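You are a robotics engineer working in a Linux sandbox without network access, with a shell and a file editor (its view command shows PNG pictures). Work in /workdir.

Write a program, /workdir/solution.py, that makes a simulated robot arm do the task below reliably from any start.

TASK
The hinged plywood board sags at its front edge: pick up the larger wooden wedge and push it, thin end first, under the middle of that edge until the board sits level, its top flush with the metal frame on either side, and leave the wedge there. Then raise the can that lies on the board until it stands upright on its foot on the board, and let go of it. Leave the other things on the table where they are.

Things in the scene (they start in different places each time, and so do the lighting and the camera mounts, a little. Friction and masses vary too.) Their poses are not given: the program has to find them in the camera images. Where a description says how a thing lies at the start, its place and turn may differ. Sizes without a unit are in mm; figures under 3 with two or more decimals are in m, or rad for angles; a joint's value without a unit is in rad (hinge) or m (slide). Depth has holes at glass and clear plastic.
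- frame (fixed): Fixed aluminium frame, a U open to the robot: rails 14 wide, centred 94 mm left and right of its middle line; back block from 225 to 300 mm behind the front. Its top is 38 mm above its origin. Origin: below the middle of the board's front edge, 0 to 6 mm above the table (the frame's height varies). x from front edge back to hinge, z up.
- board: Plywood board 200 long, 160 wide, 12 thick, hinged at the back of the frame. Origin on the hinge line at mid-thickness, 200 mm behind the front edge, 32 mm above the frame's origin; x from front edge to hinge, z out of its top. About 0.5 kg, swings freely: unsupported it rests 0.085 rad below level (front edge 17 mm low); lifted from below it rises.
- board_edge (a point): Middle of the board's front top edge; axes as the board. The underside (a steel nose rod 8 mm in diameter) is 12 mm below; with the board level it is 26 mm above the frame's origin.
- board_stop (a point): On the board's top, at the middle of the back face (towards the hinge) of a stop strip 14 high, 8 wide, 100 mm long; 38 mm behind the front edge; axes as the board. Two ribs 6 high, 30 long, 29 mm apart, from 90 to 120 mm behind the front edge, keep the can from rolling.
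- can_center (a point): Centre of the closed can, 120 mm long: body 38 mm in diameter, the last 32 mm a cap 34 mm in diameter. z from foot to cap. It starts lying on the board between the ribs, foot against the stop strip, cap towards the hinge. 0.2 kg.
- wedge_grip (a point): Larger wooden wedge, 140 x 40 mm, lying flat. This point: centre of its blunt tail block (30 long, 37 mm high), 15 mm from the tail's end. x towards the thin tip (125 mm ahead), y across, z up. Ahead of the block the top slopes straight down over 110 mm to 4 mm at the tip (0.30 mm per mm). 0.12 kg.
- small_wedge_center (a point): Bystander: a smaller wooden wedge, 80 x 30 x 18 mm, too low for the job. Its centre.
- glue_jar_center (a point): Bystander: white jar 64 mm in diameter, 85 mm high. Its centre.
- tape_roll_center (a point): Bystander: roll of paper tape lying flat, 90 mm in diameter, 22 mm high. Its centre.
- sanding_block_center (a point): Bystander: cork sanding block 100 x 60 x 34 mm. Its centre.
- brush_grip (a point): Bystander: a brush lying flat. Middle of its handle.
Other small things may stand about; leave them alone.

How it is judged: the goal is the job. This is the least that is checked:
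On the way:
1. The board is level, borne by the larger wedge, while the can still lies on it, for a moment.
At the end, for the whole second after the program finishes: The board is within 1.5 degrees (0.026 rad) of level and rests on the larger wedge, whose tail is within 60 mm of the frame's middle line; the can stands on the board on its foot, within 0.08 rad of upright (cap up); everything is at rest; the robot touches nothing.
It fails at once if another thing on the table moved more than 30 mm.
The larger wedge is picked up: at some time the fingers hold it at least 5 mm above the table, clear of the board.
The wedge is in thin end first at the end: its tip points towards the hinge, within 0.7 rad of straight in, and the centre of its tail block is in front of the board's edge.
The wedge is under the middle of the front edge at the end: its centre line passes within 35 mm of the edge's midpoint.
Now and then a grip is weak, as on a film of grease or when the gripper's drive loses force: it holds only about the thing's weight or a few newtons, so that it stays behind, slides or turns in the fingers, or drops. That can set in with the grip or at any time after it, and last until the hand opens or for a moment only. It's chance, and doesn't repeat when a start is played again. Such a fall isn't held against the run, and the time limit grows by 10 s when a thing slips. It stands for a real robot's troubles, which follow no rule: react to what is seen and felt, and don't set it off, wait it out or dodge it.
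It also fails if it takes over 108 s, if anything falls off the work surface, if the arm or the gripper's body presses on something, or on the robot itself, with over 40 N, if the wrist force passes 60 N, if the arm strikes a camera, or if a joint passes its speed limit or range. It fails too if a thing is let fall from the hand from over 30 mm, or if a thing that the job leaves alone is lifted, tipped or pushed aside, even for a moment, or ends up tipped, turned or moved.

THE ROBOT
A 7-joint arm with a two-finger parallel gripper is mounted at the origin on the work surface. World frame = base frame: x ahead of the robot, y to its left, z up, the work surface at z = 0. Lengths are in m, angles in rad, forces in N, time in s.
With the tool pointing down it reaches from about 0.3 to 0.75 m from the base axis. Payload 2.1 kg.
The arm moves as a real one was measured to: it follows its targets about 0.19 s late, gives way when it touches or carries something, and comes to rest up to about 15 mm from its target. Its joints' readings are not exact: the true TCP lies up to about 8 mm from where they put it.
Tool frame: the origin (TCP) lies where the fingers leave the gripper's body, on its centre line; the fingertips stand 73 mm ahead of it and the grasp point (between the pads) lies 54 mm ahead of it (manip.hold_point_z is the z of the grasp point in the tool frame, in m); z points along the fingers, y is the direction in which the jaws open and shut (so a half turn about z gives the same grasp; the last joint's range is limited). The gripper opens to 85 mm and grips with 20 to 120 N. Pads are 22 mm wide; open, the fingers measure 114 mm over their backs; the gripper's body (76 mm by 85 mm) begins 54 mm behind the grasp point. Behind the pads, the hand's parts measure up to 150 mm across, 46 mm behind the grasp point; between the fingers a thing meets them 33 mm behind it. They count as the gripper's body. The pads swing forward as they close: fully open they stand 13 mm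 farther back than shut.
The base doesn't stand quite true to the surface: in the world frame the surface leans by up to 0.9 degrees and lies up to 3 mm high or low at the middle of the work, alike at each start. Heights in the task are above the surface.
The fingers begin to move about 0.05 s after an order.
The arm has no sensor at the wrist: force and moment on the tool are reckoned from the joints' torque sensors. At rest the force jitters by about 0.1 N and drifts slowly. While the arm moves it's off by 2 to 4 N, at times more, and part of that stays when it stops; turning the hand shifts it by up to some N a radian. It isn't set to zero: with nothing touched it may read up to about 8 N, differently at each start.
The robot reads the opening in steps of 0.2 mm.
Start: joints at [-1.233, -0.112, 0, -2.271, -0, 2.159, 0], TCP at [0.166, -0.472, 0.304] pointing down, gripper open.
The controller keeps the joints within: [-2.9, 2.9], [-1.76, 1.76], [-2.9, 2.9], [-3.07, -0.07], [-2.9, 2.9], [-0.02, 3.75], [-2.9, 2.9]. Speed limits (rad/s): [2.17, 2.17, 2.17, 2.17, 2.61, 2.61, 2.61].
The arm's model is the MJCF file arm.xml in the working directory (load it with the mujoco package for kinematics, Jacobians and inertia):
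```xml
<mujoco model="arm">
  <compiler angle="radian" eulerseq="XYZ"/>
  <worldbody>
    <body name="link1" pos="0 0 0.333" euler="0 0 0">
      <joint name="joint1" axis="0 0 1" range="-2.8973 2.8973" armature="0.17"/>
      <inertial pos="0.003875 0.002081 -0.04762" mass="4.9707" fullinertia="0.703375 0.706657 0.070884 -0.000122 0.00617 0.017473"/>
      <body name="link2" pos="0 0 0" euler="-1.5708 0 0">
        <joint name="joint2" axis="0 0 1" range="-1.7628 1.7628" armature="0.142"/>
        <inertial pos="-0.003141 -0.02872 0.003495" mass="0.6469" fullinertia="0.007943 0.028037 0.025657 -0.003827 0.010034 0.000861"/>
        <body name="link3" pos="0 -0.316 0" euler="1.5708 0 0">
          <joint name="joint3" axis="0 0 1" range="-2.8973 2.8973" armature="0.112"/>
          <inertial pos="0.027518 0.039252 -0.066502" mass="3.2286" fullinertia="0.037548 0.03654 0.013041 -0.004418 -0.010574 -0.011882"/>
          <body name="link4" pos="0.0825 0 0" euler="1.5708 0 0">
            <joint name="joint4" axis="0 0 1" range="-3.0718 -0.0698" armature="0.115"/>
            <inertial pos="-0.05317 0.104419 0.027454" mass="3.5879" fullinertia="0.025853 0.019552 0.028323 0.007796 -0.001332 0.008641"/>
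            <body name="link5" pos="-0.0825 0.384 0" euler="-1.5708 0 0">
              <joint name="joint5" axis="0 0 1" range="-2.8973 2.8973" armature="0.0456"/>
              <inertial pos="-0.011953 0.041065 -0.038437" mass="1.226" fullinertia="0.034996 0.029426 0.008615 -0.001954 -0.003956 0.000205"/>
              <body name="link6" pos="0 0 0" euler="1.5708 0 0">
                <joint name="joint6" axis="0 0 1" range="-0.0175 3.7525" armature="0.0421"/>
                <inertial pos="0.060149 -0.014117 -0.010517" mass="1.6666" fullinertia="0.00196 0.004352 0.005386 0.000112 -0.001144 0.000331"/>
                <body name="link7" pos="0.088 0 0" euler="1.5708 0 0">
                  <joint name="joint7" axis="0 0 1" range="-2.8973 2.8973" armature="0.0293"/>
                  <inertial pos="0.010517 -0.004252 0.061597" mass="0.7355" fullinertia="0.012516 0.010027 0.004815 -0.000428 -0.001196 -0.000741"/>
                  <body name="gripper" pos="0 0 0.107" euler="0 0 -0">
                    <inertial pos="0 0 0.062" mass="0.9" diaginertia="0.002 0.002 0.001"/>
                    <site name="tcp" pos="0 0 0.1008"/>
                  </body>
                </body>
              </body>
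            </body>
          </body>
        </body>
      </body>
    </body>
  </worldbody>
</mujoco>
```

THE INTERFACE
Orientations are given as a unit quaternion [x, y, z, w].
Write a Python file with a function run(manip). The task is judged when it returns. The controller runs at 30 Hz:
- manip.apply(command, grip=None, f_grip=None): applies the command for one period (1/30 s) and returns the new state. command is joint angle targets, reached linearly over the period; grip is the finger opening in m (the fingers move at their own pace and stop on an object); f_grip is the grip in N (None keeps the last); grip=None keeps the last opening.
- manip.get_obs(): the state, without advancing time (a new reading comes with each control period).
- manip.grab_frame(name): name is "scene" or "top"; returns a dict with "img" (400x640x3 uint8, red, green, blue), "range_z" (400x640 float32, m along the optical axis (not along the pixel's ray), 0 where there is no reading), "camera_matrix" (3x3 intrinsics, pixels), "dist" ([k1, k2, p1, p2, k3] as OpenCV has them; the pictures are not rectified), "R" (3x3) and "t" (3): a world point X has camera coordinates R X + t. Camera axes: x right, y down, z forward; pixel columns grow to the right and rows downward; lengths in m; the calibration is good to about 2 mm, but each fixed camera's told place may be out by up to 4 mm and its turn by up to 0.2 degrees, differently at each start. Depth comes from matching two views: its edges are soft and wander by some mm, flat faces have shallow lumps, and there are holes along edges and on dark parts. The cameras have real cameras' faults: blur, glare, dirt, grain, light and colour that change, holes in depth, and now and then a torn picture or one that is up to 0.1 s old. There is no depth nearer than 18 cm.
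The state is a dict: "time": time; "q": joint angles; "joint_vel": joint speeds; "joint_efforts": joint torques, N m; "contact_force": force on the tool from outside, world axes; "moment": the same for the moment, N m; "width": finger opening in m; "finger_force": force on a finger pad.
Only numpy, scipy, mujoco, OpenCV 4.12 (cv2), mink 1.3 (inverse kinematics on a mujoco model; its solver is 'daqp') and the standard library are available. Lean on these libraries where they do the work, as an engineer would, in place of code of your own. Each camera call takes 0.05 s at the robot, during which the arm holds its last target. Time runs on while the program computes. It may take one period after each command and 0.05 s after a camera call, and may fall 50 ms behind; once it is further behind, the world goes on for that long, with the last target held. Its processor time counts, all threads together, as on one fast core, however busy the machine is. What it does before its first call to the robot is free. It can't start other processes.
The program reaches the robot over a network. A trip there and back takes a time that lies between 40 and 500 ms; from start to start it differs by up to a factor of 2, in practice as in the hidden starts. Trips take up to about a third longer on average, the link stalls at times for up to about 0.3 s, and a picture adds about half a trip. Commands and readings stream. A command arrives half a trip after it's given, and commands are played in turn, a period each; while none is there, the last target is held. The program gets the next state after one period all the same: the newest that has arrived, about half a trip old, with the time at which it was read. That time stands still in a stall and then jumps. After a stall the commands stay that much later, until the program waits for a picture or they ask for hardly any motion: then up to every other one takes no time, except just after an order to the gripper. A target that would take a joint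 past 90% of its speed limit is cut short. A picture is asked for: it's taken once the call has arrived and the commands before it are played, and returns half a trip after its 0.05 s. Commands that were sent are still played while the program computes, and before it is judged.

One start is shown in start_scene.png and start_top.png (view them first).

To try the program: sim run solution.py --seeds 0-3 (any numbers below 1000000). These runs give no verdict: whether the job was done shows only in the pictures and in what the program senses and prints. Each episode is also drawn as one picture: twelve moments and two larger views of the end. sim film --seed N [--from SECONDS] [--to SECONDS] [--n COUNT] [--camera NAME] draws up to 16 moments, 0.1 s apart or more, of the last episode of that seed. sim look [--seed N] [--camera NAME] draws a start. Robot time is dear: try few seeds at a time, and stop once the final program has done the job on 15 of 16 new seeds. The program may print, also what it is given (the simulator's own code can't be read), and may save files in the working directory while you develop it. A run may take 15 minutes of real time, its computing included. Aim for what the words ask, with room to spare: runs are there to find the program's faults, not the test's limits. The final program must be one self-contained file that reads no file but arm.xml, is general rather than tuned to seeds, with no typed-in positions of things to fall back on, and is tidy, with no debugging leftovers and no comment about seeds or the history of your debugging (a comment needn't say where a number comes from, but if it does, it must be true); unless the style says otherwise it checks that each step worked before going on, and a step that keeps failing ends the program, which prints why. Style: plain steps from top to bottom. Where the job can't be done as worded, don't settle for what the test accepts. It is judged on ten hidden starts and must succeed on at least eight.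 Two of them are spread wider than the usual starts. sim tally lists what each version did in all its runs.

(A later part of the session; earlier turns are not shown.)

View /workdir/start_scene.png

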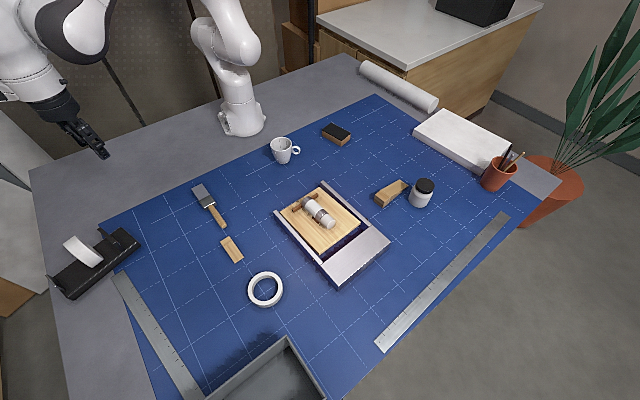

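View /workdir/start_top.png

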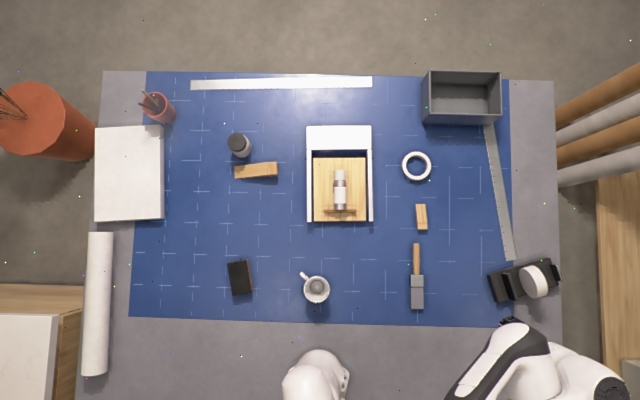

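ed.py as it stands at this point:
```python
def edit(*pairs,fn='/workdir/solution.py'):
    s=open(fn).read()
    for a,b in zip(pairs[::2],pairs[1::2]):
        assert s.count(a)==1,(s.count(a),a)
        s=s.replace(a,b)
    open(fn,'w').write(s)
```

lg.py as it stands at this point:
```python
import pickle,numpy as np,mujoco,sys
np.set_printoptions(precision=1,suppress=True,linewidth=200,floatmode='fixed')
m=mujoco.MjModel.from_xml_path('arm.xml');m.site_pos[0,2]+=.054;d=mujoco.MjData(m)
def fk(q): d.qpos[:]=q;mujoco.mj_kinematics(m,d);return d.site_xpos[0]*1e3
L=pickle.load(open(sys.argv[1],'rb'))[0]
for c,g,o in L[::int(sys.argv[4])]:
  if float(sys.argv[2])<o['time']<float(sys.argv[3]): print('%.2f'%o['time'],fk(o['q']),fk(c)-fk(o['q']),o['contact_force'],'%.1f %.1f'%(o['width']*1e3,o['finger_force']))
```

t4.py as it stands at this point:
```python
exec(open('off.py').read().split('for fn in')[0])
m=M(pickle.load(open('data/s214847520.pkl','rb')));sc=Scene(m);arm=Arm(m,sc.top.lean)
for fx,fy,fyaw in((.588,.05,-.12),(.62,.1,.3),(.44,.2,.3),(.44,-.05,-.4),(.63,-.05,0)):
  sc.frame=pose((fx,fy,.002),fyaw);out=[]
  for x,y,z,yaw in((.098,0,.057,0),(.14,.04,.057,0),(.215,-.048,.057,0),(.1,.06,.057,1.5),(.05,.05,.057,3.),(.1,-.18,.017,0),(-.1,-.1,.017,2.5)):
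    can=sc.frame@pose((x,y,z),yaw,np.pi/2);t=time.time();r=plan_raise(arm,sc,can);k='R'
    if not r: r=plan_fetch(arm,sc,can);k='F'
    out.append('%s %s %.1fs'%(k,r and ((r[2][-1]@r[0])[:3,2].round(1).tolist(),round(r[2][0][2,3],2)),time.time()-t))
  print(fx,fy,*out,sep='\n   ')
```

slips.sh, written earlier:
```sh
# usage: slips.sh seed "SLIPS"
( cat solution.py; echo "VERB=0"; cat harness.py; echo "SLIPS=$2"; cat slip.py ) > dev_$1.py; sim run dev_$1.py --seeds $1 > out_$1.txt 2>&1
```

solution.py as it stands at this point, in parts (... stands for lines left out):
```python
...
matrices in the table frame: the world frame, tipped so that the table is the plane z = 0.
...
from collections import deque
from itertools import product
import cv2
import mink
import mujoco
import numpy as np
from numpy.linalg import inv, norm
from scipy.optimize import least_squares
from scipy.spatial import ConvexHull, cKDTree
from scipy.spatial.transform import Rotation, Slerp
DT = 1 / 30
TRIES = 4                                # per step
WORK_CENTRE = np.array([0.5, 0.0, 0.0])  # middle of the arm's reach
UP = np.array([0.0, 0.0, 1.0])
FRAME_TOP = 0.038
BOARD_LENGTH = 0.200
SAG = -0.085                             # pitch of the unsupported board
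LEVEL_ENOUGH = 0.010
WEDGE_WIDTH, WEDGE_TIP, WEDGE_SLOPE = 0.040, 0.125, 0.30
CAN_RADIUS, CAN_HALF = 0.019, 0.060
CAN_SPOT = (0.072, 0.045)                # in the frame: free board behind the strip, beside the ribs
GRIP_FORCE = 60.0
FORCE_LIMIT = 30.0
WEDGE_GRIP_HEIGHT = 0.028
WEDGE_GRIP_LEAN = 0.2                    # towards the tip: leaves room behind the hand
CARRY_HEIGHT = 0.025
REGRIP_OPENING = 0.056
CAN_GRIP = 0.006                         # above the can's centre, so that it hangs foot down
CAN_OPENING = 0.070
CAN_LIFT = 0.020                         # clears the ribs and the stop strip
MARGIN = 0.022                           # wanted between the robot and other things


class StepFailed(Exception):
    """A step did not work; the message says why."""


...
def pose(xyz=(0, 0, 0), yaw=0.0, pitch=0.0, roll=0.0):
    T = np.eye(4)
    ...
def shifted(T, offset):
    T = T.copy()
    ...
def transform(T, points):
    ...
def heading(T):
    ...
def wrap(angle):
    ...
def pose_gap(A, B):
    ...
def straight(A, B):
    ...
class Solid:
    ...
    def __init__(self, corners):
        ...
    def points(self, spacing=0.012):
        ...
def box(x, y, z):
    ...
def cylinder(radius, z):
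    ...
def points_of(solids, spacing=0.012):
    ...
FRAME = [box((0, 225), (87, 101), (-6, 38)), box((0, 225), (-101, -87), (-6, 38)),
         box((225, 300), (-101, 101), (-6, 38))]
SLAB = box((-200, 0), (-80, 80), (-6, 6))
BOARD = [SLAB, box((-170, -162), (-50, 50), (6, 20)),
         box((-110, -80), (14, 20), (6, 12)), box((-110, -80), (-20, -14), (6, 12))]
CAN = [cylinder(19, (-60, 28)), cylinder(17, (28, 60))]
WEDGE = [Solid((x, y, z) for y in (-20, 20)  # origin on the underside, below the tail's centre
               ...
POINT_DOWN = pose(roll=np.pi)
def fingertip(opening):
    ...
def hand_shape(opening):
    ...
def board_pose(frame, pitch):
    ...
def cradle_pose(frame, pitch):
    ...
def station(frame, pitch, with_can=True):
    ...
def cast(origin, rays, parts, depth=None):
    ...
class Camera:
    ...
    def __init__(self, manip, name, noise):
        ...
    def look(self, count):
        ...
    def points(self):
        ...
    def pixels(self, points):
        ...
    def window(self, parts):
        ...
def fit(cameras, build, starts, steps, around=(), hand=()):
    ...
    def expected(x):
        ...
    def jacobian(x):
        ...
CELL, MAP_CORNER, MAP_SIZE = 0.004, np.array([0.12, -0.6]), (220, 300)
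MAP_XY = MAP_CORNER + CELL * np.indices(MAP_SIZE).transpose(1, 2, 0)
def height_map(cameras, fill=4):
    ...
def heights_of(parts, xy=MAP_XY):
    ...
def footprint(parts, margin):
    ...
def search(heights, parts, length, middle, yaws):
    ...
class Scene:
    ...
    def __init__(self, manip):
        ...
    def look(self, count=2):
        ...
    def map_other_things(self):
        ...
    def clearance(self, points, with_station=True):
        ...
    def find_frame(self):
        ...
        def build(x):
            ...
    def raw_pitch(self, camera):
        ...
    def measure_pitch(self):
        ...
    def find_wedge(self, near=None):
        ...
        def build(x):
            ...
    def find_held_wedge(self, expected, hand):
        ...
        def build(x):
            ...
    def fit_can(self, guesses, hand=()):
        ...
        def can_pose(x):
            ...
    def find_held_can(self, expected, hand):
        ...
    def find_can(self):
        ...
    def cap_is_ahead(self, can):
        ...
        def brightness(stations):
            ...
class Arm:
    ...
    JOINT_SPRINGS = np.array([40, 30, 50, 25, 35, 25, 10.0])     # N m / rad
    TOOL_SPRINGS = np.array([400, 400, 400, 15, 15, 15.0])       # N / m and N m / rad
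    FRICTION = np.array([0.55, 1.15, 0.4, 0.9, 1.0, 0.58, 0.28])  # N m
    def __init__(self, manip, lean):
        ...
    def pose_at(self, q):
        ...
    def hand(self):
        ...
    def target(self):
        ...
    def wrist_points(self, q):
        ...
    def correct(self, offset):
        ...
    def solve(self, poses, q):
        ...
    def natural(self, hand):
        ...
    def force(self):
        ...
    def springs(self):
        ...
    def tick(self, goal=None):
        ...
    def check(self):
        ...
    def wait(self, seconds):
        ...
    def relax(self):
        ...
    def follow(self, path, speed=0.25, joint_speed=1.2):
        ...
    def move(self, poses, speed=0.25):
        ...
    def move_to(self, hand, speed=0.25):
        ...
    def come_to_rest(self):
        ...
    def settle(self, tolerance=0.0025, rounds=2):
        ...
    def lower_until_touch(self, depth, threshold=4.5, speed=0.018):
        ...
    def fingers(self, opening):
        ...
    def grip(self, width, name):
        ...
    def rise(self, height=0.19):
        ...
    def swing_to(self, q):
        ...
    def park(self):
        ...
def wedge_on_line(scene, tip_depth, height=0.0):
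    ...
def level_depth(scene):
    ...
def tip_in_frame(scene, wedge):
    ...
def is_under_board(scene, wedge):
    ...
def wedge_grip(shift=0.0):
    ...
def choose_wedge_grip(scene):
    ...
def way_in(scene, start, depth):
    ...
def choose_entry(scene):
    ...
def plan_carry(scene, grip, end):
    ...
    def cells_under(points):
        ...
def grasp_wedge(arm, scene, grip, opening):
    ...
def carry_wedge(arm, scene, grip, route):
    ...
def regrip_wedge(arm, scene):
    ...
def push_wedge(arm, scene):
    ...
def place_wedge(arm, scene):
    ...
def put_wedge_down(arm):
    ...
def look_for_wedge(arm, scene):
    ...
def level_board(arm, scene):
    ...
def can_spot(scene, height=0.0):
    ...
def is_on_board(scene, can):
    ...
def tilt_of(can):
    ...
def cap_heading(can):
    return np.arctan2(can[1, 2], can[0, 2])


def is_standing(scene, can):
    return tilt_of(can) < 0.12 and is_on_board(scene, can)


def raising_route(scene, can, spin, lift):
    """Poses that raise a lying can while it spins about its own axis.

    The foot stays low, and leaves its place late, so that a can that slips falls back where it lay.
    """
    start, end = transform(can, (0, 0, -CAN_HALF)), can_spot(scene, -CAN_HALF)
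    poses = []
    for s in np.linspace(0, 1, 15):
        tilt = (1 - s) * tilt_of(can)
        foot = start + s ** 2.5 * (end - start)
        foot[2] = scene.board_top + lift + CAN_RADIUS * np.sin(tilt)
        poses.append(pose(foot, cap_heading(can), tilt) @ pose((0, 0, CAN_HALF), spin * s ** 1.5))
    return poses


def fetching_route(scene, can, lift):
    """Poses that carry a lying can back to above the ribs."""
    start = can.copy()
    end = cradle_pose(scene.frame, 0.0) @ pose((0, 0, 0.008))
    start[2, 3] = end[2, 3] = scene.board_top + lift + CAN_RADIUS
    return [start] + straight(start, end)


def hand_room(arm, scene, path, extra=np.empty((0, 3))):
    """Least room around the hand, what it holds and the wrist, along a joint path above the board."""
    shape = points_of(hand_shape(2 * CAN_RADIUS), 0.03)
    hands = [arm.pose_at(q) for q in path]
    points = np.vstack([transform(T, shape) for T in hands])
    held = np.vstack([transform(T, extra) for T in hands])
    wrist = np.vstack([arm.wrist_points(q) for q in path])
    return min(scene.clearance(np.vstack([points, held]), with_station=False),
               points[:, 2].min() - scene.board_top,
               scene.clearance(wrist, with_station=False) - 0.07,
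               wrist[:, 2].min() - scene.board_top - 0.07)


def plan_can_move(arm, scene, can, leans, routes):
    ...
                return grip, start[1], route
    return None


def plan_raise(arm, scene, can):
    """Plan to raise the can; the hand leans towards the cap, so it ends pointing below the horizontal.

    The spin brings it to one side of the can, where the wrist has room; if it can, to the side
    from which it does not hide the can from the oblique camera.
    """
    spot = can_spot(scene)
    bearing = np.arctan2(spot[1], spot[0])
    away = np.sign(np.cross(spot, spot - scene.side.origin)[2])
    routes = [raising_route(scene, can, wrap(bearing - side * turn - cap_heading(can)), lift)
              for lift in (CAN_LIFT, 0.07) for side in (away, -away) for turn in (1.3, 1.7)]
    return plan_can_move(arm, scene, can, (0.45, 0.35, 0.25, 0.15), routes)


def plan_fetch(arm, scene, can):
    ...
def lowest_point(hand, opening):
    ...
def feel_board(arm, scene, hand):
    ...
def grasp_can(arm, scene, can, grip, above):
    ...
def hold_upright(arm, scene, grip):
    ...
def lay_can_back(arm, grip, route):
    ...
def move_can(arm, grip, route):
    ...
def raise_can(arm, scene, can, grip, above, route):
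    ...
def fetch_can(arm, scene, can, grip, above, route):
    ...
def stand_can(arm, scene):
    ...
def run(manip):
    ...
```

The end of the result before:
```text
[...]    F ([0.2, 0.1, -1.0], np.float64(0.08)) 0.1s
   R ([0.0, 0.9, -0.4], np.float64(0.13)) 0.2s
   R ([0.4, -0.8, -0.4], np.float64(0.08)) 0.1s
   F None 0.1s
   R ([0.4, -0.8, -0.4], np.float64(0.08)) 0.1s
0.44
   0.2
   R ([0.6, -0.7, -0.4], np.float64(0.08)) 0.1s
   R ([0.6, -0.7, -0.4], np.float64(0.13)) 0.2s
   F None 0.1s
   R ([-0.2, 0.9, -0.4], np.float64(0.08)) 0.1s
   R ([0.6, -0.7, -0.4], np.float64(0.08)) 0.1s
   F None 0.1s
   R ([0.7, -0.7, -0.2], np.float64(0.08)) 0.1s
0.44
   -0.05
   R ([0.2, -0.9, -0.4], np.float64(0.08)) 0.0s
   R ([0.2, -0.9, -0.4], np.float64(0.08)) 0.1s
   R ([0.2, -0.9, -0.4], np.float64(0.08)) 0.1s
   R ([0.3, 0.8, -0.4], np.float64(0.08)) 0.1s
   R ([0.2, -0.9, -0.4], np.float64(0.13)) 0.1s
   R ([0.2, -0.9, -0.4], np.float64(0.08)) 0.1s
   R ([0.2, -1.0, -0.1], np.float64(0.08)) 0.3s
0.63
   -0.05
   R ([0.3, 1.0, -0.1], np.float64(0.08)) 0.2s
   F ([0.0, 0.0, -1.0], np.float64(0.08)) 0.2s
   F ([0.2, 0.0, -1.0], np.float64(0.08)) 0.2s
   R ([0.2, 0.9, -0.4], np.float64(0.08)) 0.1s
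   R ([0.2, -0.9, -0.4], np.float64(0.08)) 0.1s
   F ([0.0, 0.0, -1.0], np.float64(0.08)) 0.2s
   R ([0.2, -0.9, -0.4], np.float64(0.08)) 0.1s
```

```bash
cd /workdir; python - <<'E'
from ed import edit
edit('''               scene.clearance(wrist, with_station=False) - 0.07,
               wrist[:, 2].min() - scene.board_top - 0.07)''','''               min(scene.clearance(wrist), wrist[:, 2].min()) - WRIST_RADIUS)''',
'(0.45, 0.35, 0.25, 0.15)','(0.45, 0.35, 0.25, 0.15, 0.06)','MARGIN = 0.022 ','WRIST_RADIUS = 0.075\nMARGIN = 0.022 ')
E
bash slips.sh 15 "[(3,3.6,4.3,.06)]" & bash slips.sh 16 "[(3,4.8,5.5,.06)]" & bash slips.sh 13 "[(3,4.1,4.8,.06)]" & bash slips.sh 14 "[(3,4.5,5.2,.06)]" ; wait; cat out_{13,14,15,16}.txt | grep -v -E "grip 3|board at|correct"
```

```text
seed 13: ran (79.59 s, 1.05 s of it while the program computed)
  peaks (forces smoothed over 0.04 s; joint_speed as a share of its limit): {'wrist_N': 8.93, 'joint_speed': 0.64}
  printed:
      0.0     fit [0.584 0.319 3.228] 0.92
      0.0     choose_wedge_grip [0.033 0.    0.026] 0.075 frame [0.593 0.058 0.004] -0.13
      0.0     plan_carry h 0.025 skew 0.00
     18.1     fit [-0.006  0.007  0.001 -0.004] 0.95
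     21.9     lower_until_touch 1.3s True err [ 3.2  0.9 -0.7] ang 0.011 F [ 1.7 -1.6  7.2] z 0.0255
     34.2     fit [ 0.002 -0.     0.002 -0.004  0.01 ] 0.93
     41.2     lower_until_touch 1.4s True err [0. 0. 0.] ang 0.001 F [ 3.5 -1.3  3.5] z 0.0602
     46.3 *** forced slip 3 4.1
     48.5 can: the thing slipped out of the fingers
     51.8     fit [-0.004 -0.     0.002  0.021 -0.079] 0.84
     51.8     fit [ 0.    -0.    -0.    -0.022  0.063] 0.87
     51.8     find_can [0.16  0.003 0.058] axis [ 0.998  0.06  -0.016]
     65.5     fit [ 0.002 -0.008 -0.001 -0.025 -0.054] 0.85
     65.5 can held 0.058 rad from upright, 11 mm from its place
     68.8     fit [-0.001  0.001 -0.001  0.002  0.015] 0.86
     68.8 can held 0.021 rad from upright, 1 mm from its place
     72.3     lower_until_touch 3.5s True err [0.  0.4 0. ] ang 0.009 F [ 1.4  2.2 -1.6] z 0.1159
     74.8     fit [-0.     0.002  0.002 -0.015  0.01 ] 0.87
     74.8 done: the can stands, the board is at +0.001 rad
     74.8 final pitch [np.float64(0.0011), np.float64(-0.0005)]
     74.8 data/r18111687.pkl
seed 13 drawn, picture: /workdir/pics/film_30_13.png
1 run
seed 14: ran (55.18 s, 1.19 s of it while the program computed)
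  peaks (forces smoothed over 0.04 s; joint_speed as a share of its limit): {'wrist_N': 8.35, 'joint_speed': 0.65}
  printed:
      0.0     fit [ 0.446 -0.209  4.523] 0.95
      0.0     choose_wedge_grip [0.033 0.    0.026] 0.075 frame [ 0.588 -0.019  0.004] 0.20
      0.0     plan_carry h 0.025 skew 0.00
     14.3     fit [ 0.002  0.01  -0.001 -0.018] 0.94
     18.4     lower_until_touch 1.6s True err [ 0.6 -0.  -0.2] ang 0.008 F [-2.5  0.2  6. ] z 0.0252
     31.5     fit [-0.001 -0.     0.001  0.033  0.04 ] 0.94
     38.5     lower_until_touch 1.5s True err [ 0.  0. -0.] ang 0.000 F [0.9 1.3 2.7] z 0.0600
     44.4 *** forced slip 3 4.5
     46.8 can: the thing slipped out of the fingers
     50.2     fit [ 0.002 -0.005  0.001  0.017 -0.059] 0.90
     50.2     fit [ 0.001  0.    -0.     0.023  0.042] 0.91
     50.2     find_can [ 0.229 -0.322  0.016] axis [ 0.976 -0.217 -0.017]
     50.2 stopped: the hand cannot get at the can where it lies
     50.2 final pitch [np.float64(-0.0043), np.float64(0.0007)]
     50.2 data/r18038610.pkl
seed 14 drawn, picture: /workdir/pics/film_29_14.png
1 run
seed 15: ran (77.11 s, 0.59 s of it while the program computed)
  peaks (forces smoothed over 0.04 s; joint_speed as a share of its limit): {'wrist_N': 7.98, 'joint_speed': 0.65}
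  printed:
      0.0     fit [0.489 0.292 3.666] 0.95
      0.0     choose_wedge_grip [0.033 0.    0.026] 0.075 frame [0.543 0.044 0.001] -0.26
      0.0     plan_carry h 0.025 skew 0.00
     16.2     fit [-0.007  0.005 -0.003 -0.022] 0.92
     20.3     lower_until_touch 1.7s True err [ 3.   0.2 -0.3] ang 0.009 F [-2.9  1.   2.1] z 0.0263
     32.4     fit [ 0.     0.     0.002  0.008 -0.001] 0.91
     39.8     lower_until_touch 1.6s True err [ 0.2 -0.   0.1] ang 0.000 F [-2.4  0.2  6.7] z 0.0572
     44.8 *** forced slip 3 3.6
     47.1 can: the thing slipped out of the fingers
     50.2     fit [ 0.002 -0.     0.001  0.001 -0.061] 0.86
     50.2     fit [ 0.    -0.     0.    -0.023  0.058] 0.89
     50.2     find_can [0.131 0.    0.058] axis [ 1.    -0.005 -0.003]
     63.7     fit [ 0.    -0.004 -0.003 -0.04  -0.025] 0.88
     63.7 can held 0.048 rad from upright, 7 mm from its place
     66.3     fit [-0.001  0.    -0.002 -0.007  0.006] 0.88
     66.3 can held 0.011 rad from upright, 0 mm from its place
     69.7     lower_until_touch 3.4s True err [1.4 0.2 0.1] ang 0.002 F [-0.5 -0.7  2.4] z 0.1130
     72.3     fit [0.001 0.001 0.001 0.012 0.014] 0.86
     72.3 done: the can stands, the board is at +0.000 rad
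     72.3 final pitch [np.float64(-0.0001), np.float64(-0.0017)]
     72.3 data/r18121294.pkl
seed 15 drawn, picture: /workdir/pics/film_28_15.png
1 run
seed 16: ran (72.23 s, 1.1 s of it while the program computed)
  peaks (forces smoothed over 0.04 s; joint_speed as a share of its limit): {'wrist_N': 10.4, 'joint_speed': 0.61}
  printed:
      0.0     fit [0.623 0.276 3.045] 0.93
      0.0     choose_wedge_grip [0.033 0.    0.026] 0.075 frame [ 0.456  0.095 -0.   ] -0.09
      0.0     plan_carry h 0.025 skew -0.20
     12.0 wedge: the thing slipped out of the fingers
     16.2     fit [0.627 0.266 3.028] 0.91
     16.2     choose_wedge_grip [0.033 0.    0.026] 0.075 frame [ 0.456  0.095 -0.   ] -0.09
     16.2     plan_carry h 0.025 skew -0.20
     31.9     fit [-0.008 -0.001  0.003  0.005] 0.90
     35.6     lower_until_touch 1.3s True err [ 3.   2.5 -0.3] ang 0.014 F [-2.6 -1.   6.1] z 0.0246
     47.8     fit [-0.     0.     0.    -0.01   0.052] 0.90
     55.1     lower_until_touch 1.6s True err [0.1 0.  0.1] ang 0.000 F [-0.6 -0.4  3.9] z 0.0551
     62.2     fit [ 0.    -0.001 -0.004 -0.028 -0.02 ] 0.91
     62.2 can held 0.040 rad from upright, 3 mm from its place
     65.4     lower_until_touch 3.2s True err [0.6 0.3 0.1] ang 0.003 F [-1.4  0.6  5.4] z 0.1101
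     68.0     fit [ 0.002 -0.002  0.001 -0.017  0.005] 0.79
     68.0 done: the can stands, the board is at -0.003 rad
     68.0 final pitch [np.float64(-0.0017), np.float64(-0.0007)]
     68.0 data/r18147911.pkl
seed 16 drawn, picture: /workdir/pics/film_27_16.png
1 run
```

```bash
cd /workdir; sim film --seed 14 --from 44 --to 48.5 --n 16; sim film --seed 16 --from 9.5 --to 13 --n 8
```

View /workdir/pics/film_27_16.png

```text
picture: /workdir/pics/part_2_14.png
picture: /workdir/pics/part_3_16.png
```

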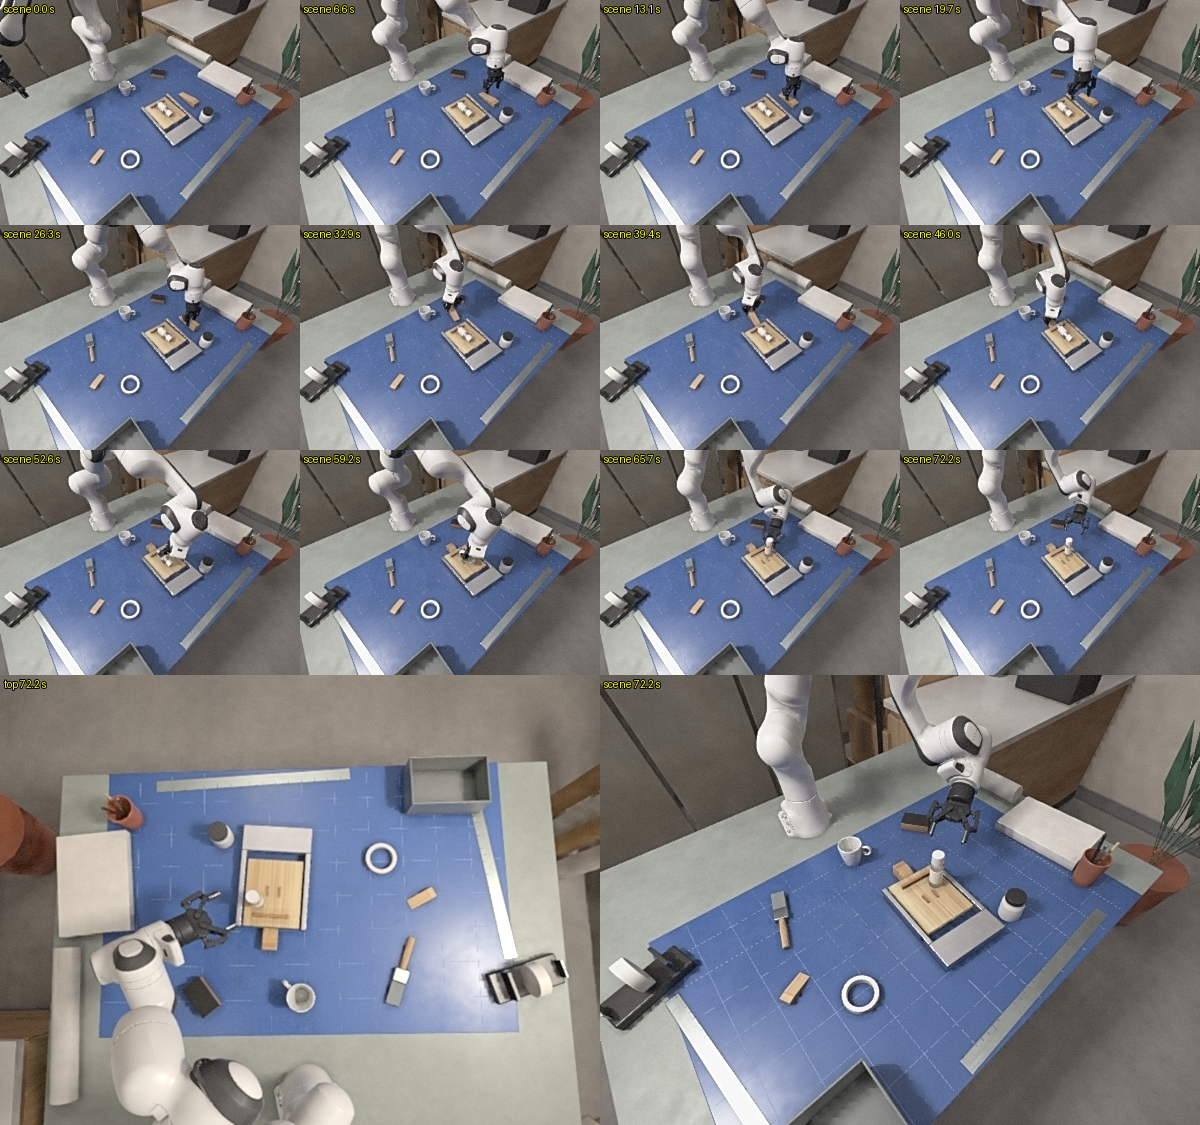

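View /workdir/pics/part_2_14.png

```bash
cd /workdir; python lg.py data/r18147911.pkl 9.5 12.5 3
```

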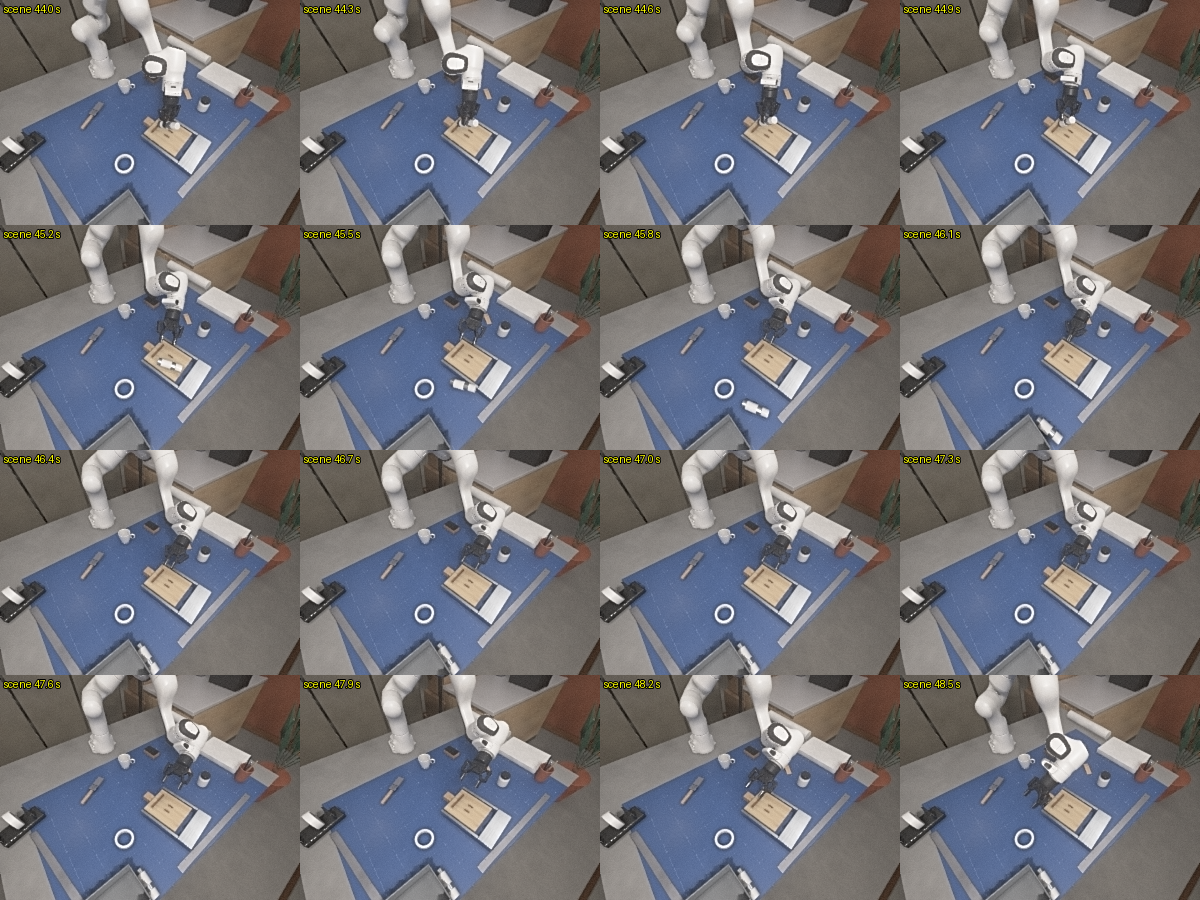

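```text
9.56 [589.4 277.7  69.9] [  9.3   4.0 -39.1] [-1.5  2.9  1.3] 75.0 0.0
9.68 [589.5 277.6  60.1] [  9.2   4.0 -32.2] [-2.1  3.1  1.9] 75.0 0.0
9.78 [589.7 277.7  51.8] [  9.0   4.0 -25.3] [-1.5  3.6  2.3] 75.0 0.0
9.88 [589.8 277.7  44.4] [  8.8   3.9 -17.9] [-1.6  2.6  2.9] 75.0 0.0
9.97 [590.0 277.8  38.0] [  8.7   3.8 -11.5] [-0.9  2.3  2.3] 75.0 0.0
10.06 [590.2 277.9  33.7] [ 8.5  3.8 -7.2] [-1.4  3.2  1.6] 75.0 0.0
10.13 [590.3 278.0  30.6] [ 8.3  3.7 -4.1] [-0.8  4.2  1.2] 75.0 0.0
10.27 [590.7 278.2  27.2] [ 8.0  3.5 -0.8] [-1.1  3.6  0.3] 75.0 0.0
10.37 [591.0 278.3  26.4] [7.7 3.3 0.0] [-1.0  3.7  0.4] 75.0 0.0
10.47 [591.3 278.5  26.6] [ 7.3  3.1 -0.1] [-0.7  4.0  0.4] 75.0 0.0
10.54 [591.6 278.7  26.8] [ 7.1  3.0 -0.3] [-0.9  4.1  0.2] 75.0 0.0
10.68 [591.8 278.8  27.0] [ 6.8  2.8 -0.5] [-0.9  3.9  0.3] 68.1 0.0
10.77 [591.8 278.8  27.0] [ 6.8  2.8 -0.5] [-0.9  3.8  0.4] 54.8 0.0
10.88 [592.0 278.9  27.1] [ 6.7  2.8 -0.7] [-0.4  4.0  2.2] 39.1 62.2
10.97 [592.8 279.4  27.8] [ 5.9  2.3 -1.3] [-1.9  4.0 -0.4] 39.1 61.4
11.07 [592.6 279.3  27.3] [ 1.0 -0.4 10.2] [-1.6  4.5  0.6] 39.1 61.9
11.18 [592.6 279.3  27.3] [-5.1 -3.0 21.3] [-1.3  4.6 -0.6] 39.3 46.2
11.28 [592.6 279.2  27.1] [-7.1 -2.9 30.6] [-1.4  4.5 -0.2] 39.8 10.7
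11.33 [592.6 279.2  27.1] [-7.9 -2.4 34.2] [-1.4  4.5 -0.2] 39.8 10.4
11.47 [593.1 279.4  29.1] [-8.5 -2.4 32.2] [-1.8  4.6 -2.0] 39.8 9.8
11.55 [593.6 279.4  33.7] [-9.1 -2.3 27.6] [-1.4  3.7 -0.9] 39.8 8.5
11.68 [594.8 279.3  44.9] [-10.3  -2.2  16.4] [-1.7  2.5 -0.9] 39.8 7.7
11.75 [595.2 279.2  50.9] [-10.6  -2.1  10.4] [-0.7  3.0 -0.6] 39.6 10.2
11.87 [594.6 278.8  55.4] [-10.1  -1.7   5.9] [-0.4  1.9 -1.0] 38.1 10.3
11.98 [594.2 279.2  57.3] [-9.7 -2.1  4.0] [-0.6  3.4 -0.1] 25.2 0.0
12.07 [593.7 279.0  57.3] [-9.8 -2.2  2.1] [-1.4  3.1  0.5] 10.5 0.0
12.18 [592.7 278.5  56.4] [-9.1 -1.8  2.2] [-0.9  4.1  0.6] 0.0 0.0
12.28 [592.3 278.2  55.9] [-8.7 -1.6  2.5] [-1.4  3.9  1.0] 0.0 0.0
12.38 [592.1 278.2  55.8] [-8.6 -1.6  2.5] [-2.0  4.2  2.5] 12.0 0.7
12.47 [591.8 278.0  55.5] [-8.2 -1.4  2.8] [-1.1  3.7  1.3] 27.1 0.0
```

```bash
cd /workdir; python - <<'E'
from ed import edit
s=open('solution.py').read()
def between(a,b,new):
    global s
    i=s.index(a);j=s.index(b) if b else len(s);s=s[:i]+new+s[j:]
between('def raising_route(','def fetching_route(','''def raising_route(scene, can, spin, spin_from, lift):
    """Poses that raise a lying can and then, from the share `spin_from` on, spin it about its axis.

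    Until it is nearly upright the foot stays low on the middle line and the jaws stay level, so
    that a can that slips falls back between the ribs.
    """
    feet = np.array([transform(can, (0, 0, -CAN_HALF)),
                     transform(scene.frame, (CAN_SPOT[0] - 0.006, 0, 0)), can_spot(scene)])
    poses = []
    for s in np.linspace(0, 1, 25):
        tilt = tilt_of(can) * max(0.0, 1 - s / 0.8) ** 1.5
        turned = spin * max(0.0, (s - spin_from) / (1 - spin_from)) ** 1.5
        x, y = (np.interp(s, (0, 0.55, 1), feet[:, k]) for k in (0, 1))
        foot = (x, y, scene.board_top + lift + CAN_RADIUS * np.sin(tilt))
        poses.append(pose(foot, cap_heading(can), tilt) @ pose((0, 0, CAN_HALF), turned))
    return poses


''')
open('solution.py','w').write(s)
edit('''cap_heading(can)), lift)
              for lift in (CAN_LIFT, 0.07) for side in (away, -away) for turn in (1.3, 1.7)]''','''cap_heading(can)), start, lift)
              for lift, side, start, turn
              in product((CAN_LIFT, 0.07), (away, -away), (0.45, 0.3, 0.1), (1.3, 1.7))]''')
E
cat > t4.py <<'E'
exec(open('off.py').read().split('for fn in')[0])
m=M(pickle.load(open('data/s214844540.pkl','rb')));sc=Scene(m);arm=Arm(m,sc.top.lean)
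rr=S.raising_route;tag={}
def r2(*a):
    r=rr(*a);tag[id(r)]=np.round(a[2:],2);return r
S.raising_route=r2
for fx,fy,fyaw in((.588,.05,-.12),(.62,.1,-.3),(.63,-.05,0),(.52,0,0),(.48,.03,0),(.455,.095,-.1),(.44,-.05,-.4),(.44,-.05,.4),(.44,0,0)):
  sc.frame=pose((fx,fy,.002),fyaw);out=[]
  sc.station_points=cKDTree(np.vstack([transform(T, points_of(s, 0.006)) for T, s in station(sc.frame, SAG)]))
  for x,y,z,yaw in((.098,0,.057,0),(.16,0,.057,0),(.1,.06,.057,1.5),(.05,.05,.057,3.)):
    can=sc.frame@pose((x,y,z),yaw,np.pi/2);t=time.time();r=plan_raise(arm,sc,can)
    if r:
        p=arm.solve([T@r[0] for T in r[2]],r[1]);k='R %s lean %.2f q4 %.2f q6 %.2f dq %.2f room %.3f'%(tag[id(r[2])],-(r[2][-1]@r[0])[2,2],p[:,3].min(),p[:,5].max(),abs(np.diff(p,axis=0)).max(),hand_room(arm,sc,p))
    else: k='F %s'%bool(plan_fetch(arm,sc,can))
    out.append('%s %.1fs'%(k,time.time()-t))
  print((fx,fy,fyaw),*out,sep='\n   ')
E
OMP_NUM_THREADS=1 python t4.py
```

```text
(0.588, 0.05, -0.12)
   R [-1.05  0.3   0.02] lean 0.34 q4 -2.32 q6 3.54 dq 0.29 room 0.019 0.3s
   R [-1.05  0.1   0.02] lean 0.15 q4 -2.30 q6 3.50 dq 0.36 room 0.020 0.4s
   R [0.05 0.45 0.02] lean 0.43 q4 -1.83 q6 2.36 dq 0.11 room 0.019 0.4s
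   R [-1.45  0.1   0.02] lean 0.43 q4 -2.19 q6 3.02 dq 0.23 room 0.019 0.5s
(0.62, 0.1, -0.3)
   R [-0.83  0.45  0.02] lean 0.25 q4 -2.21 q6 3.52 dq 0.27 room 0.019 0.3s
   R [-0.83  0.45  0.07] lean 0.06 q4 -2.26 q6 3.61 dq 0.37 room 0.025 0.7s
   R [0.27 0.45 0.02] lean 0.34 q4 -1.85 q6 2.51 dq 0.29 room 0.019 0.4s
   F False 3.2s
(0.63, -0.05, 0)
   R [1.29 0.1  0.02] lean 0.15 q4 -2.15 q6 3.49 dq 0.32 room 0.020 0.5s
   F True 0.2s
   R [-0.21  0.45  0.02] lean 0.43 q4 -1.60 q6 2.18 dq 0.09 room 0.019 0.4s
   F True 2.8s
(0.52, 0, 0)
   R [-1.62  0.3   0.02] lean 0.43 q4 -2.53 q6 3.57 dq 0.33 room 0.019 0.3s
   R [-1.22  0.1   0.02] lean 0.34 q4 -2.54 q6 3.58 dq 0.33 room 0.019 0.4s
   R [-0.12  0.45  0.02] lean 0.43 q4 -2.02 q6 2.39 dq 0.13 room 0.019 0.4s
   R [2.06 0.3  0.02] lean 0.43 q4 -2.49 q6 3.22 dq 0.36 room 0.019 0.3s
(0.48, 0.03, 0)
   R [-1.56  0.1   0.02] lean 0.43 q4 -2.41 q6 2.97 dq 0.40 room 0.019 0.4s
   R [-1.56  0.3   0.02] lean 0.43 q4 -2.65 q6 3.58 dq 0.43 room 0.019 0.3s
   R [-0.06  0.45  0.02] lean 0.43 q4 -2.17 q6 2.45 dq 0.15 room 0.019 0.4s
   R [2.12 0.45 0.07] lean 0.43 q4 -2.58 q6 3.07 dq 0.42 room 0.025 0.5s
(0.455, 0.095, -0.1)
   R [-0.96  0.1   0.02] lean 0.43 q4 -2.48 q6 2.92 dq 0.36 room 0.019 0.3s
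   R [-0.96  0.1   0.02] lean 0.43 q4 -2.48 q6 2.95 dq 0.37 room 0.019 0.3s
   R [0.14 0.45 0.02] lean 0.43 q4 -2.30 q6 2.53 dq 0.17 room 0.019 0.4s
   R [2.33 0.45 0.07] lean 0.43 q4 -2.55 q6 2.92 dq 0.43 room 0.025 0.5s
(0.44, -0.05, -0.4)
   R [-0.97  0.1   0.02] lean 0.43 q4 -2.55 q6 2.92 dq 0.37 room 0.019 0.3s
   R [-0.97  0.1   0.02] lean 0.43 q4 -2.55 q6 2.94 dq 0.39 room 0.019 0.3s
   R [0.13 0.45 0.02] lean 0.43 q4 -2.36 q6 2.54 dq 0.17 room 0.019 0.4s
   R [2.31 0.45 0.02] lean 0.34 q4 -2.57 q6 2.99 dq 0.45 room 0.019 0.8s
(0.44, -0.05, 0.4)
   R [0.94 0.45 0.02] lean 0.43 q4 -2.62 q6 2.98 dq 0.41 room 0.019 0.4s
   R [0.94 0.45 0.02] lean 0.43 q4 -2.62 q6 3.01 dq 0.43 room 0.019 0.5s
   R [-0.56  0.45  0.02] lean 0.43 q4 -2.40 q6 2.58 dq 0.21 room 0.019 0.4s
   R [1.62 0.45 0.07] lean 0.34 q4 -2.76 q6 2.98 dq 0.30 room 0.025 1.0s
(0.44, 0, 0)
   R [-1.61  0.1   0.02] lean 0.43 q4 -2.54 q6 2.97 dq 0.45 room 0.019 0.3s
   R [1.79 0.1  0.02] lean 0.43 q4 -2.53 q6 2.94 dq 0.43 room 0.019 0.5s
   R [-0.11  0.45  0.02] lean 0.43 q4 -2.30 q6 2.50 dq 0.17 room 0.019 0.5s
   R [2.07 0.45 0.07] lean 0.43 q4 -2.67 q6 3.04 dq 0.31 room 0.025 0.5s
```

```bash
cd /workdir; python - <<'E'
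from ed import edit
s=open('solution.py').read()
def between(a,b,new):
    global s
    i=s.index(a);j=s.index(b) if b else len(s);s=s[:i]+new+s[j:]
between('def raising_route(','def fetching_route(','''def raising_route(scene, can, swing, lift):
    """Poses that raise a lying can while it swings about the vertical.

    The foot stays low and the jaws stay level, so that a can that slips comes down on the board
    without being sent rolling.
    """
    start, end = transform(can, (0, 0, -CAN_HALF)), can_spot(scene)
    poses = []
    for s in np.linspace(0, 1, 19):
        tilt = (1 - s) * tilt_of(can)
        foot = start + s ** 1.5 * (end - start)
        foot[2] = scene.board_top + lift + CAN_RADIUS * np.sin(tilt)
        poses.append(pose(foot, cap_heading(can) + swing * s ** 1.3, tilt) @ pose((0, 0, CAN_HALF)))
    return poses


''')
open('solution.py','w').write(s)
edit('''cap_heading(can)), start, lift)
              for lift, side, start, turn
              in product((CAN_LIFT, 0.07), (away, -away), (0.45, 0.3, 0.1), (1.3, 1.7))]''','''cap_heading(can)), lift)
              for lift, side, turn in product((CAN_LIFT, 0.07), (away, -away), (1.3, 1.7))]''','The spin brings','The swing brings')
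E
OMP_NUM_THREADS=1 python t4.py
```

```text
(0.588, 0.05, -0.12)
   R [-1.05  0.02] lean 0.34 q4 -2.09 q6 2.86 dq 0.23 room 0.019 0.2s
   R [-1.05  0.02] lean 0.15 q4 -2.06 q6 3.02 dq 0.27 room 0.020 0.3s
   R [-2.55  0.02] lean 0.43 q4 -2.15 q6 3.22 dq 0.31 room 0.019 0.2s
   R [2.23 0.02] lean 0.43 q4 -2.19 q6 3.02 dq 0.21 room 0.019 0.2s
(0.62, 0.1, -0.3)
   R [-0.83  0.02] lean 0.25 q4 -1.93 q6 2.78 dq 0.22 room 0.019 0.2s
   R [1.77 0.02] lean 0.06 q4 -2.00 q6 3.32 dq 0.32 room 0.021 0.5s
   R [-2.33  0.02] lean 0.34 q4 -2.02 q6 3.23 dq 0.27 room 0.019 0.2s
   R [-1.23  0.02] lean 0.43 q4 -1.97 q6 2.82 dq 0.12 room 0.019 0.2s
(0.63, -0.05, 0)
   R [1.29 0.02] lean 0.15 q4 -2.05 q6 3.06 dq 0.20 room 0.020 0.4s
   F True 0.3s
   R [-2.81  0.02] lean 0.43 q4 -2.03 q6 3.19 dq 0.31 room 0.019 0.2s
   R [1.98 0.02] lean 0.43 q4 -2.13 q6 3.07 dq 0.16 room 0.019 0.2s
(0.52, 0, 0)
   R [-1.22  0.02] lean 0.43 q4 -2.30 q6 2.89 dq 0.31 room 0.019 0.2s
   R [-1.22  0.02] lean 0.34 q4 -2.28 q6 2.99 dq 0.27 room 0.019 0.2s
   R [-2.72  0.02] lean 0.43 q4 -2.37 q6 3.37 dq 0.42 room 0.019 0.2s
   R [2.06 0.02] lean 0.43 q4 -2.49 q6 3.22 dq 0.35 room 0.019 0.2s
(0.48, 0.03, 0)
   R [-1.16  0.02] lean 0.43 q4 -2.40 q6 2.87 dq 0.34 room 0.019 0.2s
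   R [-1.16  0.02] lean 0.43 q4 -2.33 q6 2.88 dq 0.32 room 0.019 0.2s
   R [-3.06  0.02] lean 0.43 q4 -2.49 q6 3.24 dq 0.44 room 0.019 0.3s
   R [-1.56  0.02] lean 0.43 q4 -2.57 q6 3.24 dq 0.37 room 0.019 0.2s
(0.455, 0.095, -0.1)
   R [-0.96  0.02] lean 0.43 q4 -2.42 q6 2.80 dq 0.30 room 0.019 0.1s
   R [-0.96  0.02] lean 0.43 q4 -2.34 q6 2.81 dq 0.29 room 0.019 0.1s
   R [0.14 0.02] lean 0.43 q4 -2.23 q6 2.51 dq 0.14 room 0.019 0.2s
   R [1.93 0.02] lean 0.43 q4 -2.53 q6 3.04 dq 0.45 room 0.019 0.1s
(0.44, -0.05, -0.4)
   R [-0.97  0.02] lean 0.43 q4 -2.49 q6 2.81 dq 0.31 room 0.019 0.1s
   R [-0.97  0.02] lean 0.43 q4 -2.41 q6 2.82 dq 0.31 room 0.019 0.1s
   R [-2.47  0.02] lean 0.43 q4 -2.60 q6 3.43 dq 0.43 room 0.019 0.1s
   R [2.31 0.07] lean 0.43 q4 -2.62 q6 2.92 dq 0.40 room 0.025 0.2s
(0.44, -0.05, 0.4)
   R [0.94 0.02] lean 0.43 q4 -2.52 q6 2.76 dq 0.27 room 0.019 0.2s
   R [-2.06  0.02] lean 0.43 q4 -2.48 q6 2.92 dq 0.44 room 0.019 0.2s
   R [-0.56  0.02] lean 0.43 q4 -2.38 q6 2.56 dq 0.15 room 0.019 0.2s
   R [1.62 0.07] lean 0.43 q4 -2.74 q6 3.05 dq 0.41 room 0.025 0.2s
(0.44, 0, 0)
   R [-1.21  0.02] lean 0.43 q4 -2.52 q6 2.89 dq 0.38 room 0.019 0.2s
   R [-1.21  0.02] lean 0.43 q4 -2.44 q6 2.89 dq 0.37 room 0.019 0.2s
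   R [-0.11  0.02] lean 0.43 q4 -2.29 q6 2.49 dq 0.14 room 0.019 0.2s
   R [-1.61  0.02] lean 0.43 q4 -2.68 q6 3.33 dq 0.43 room 0.018 0.2s
```

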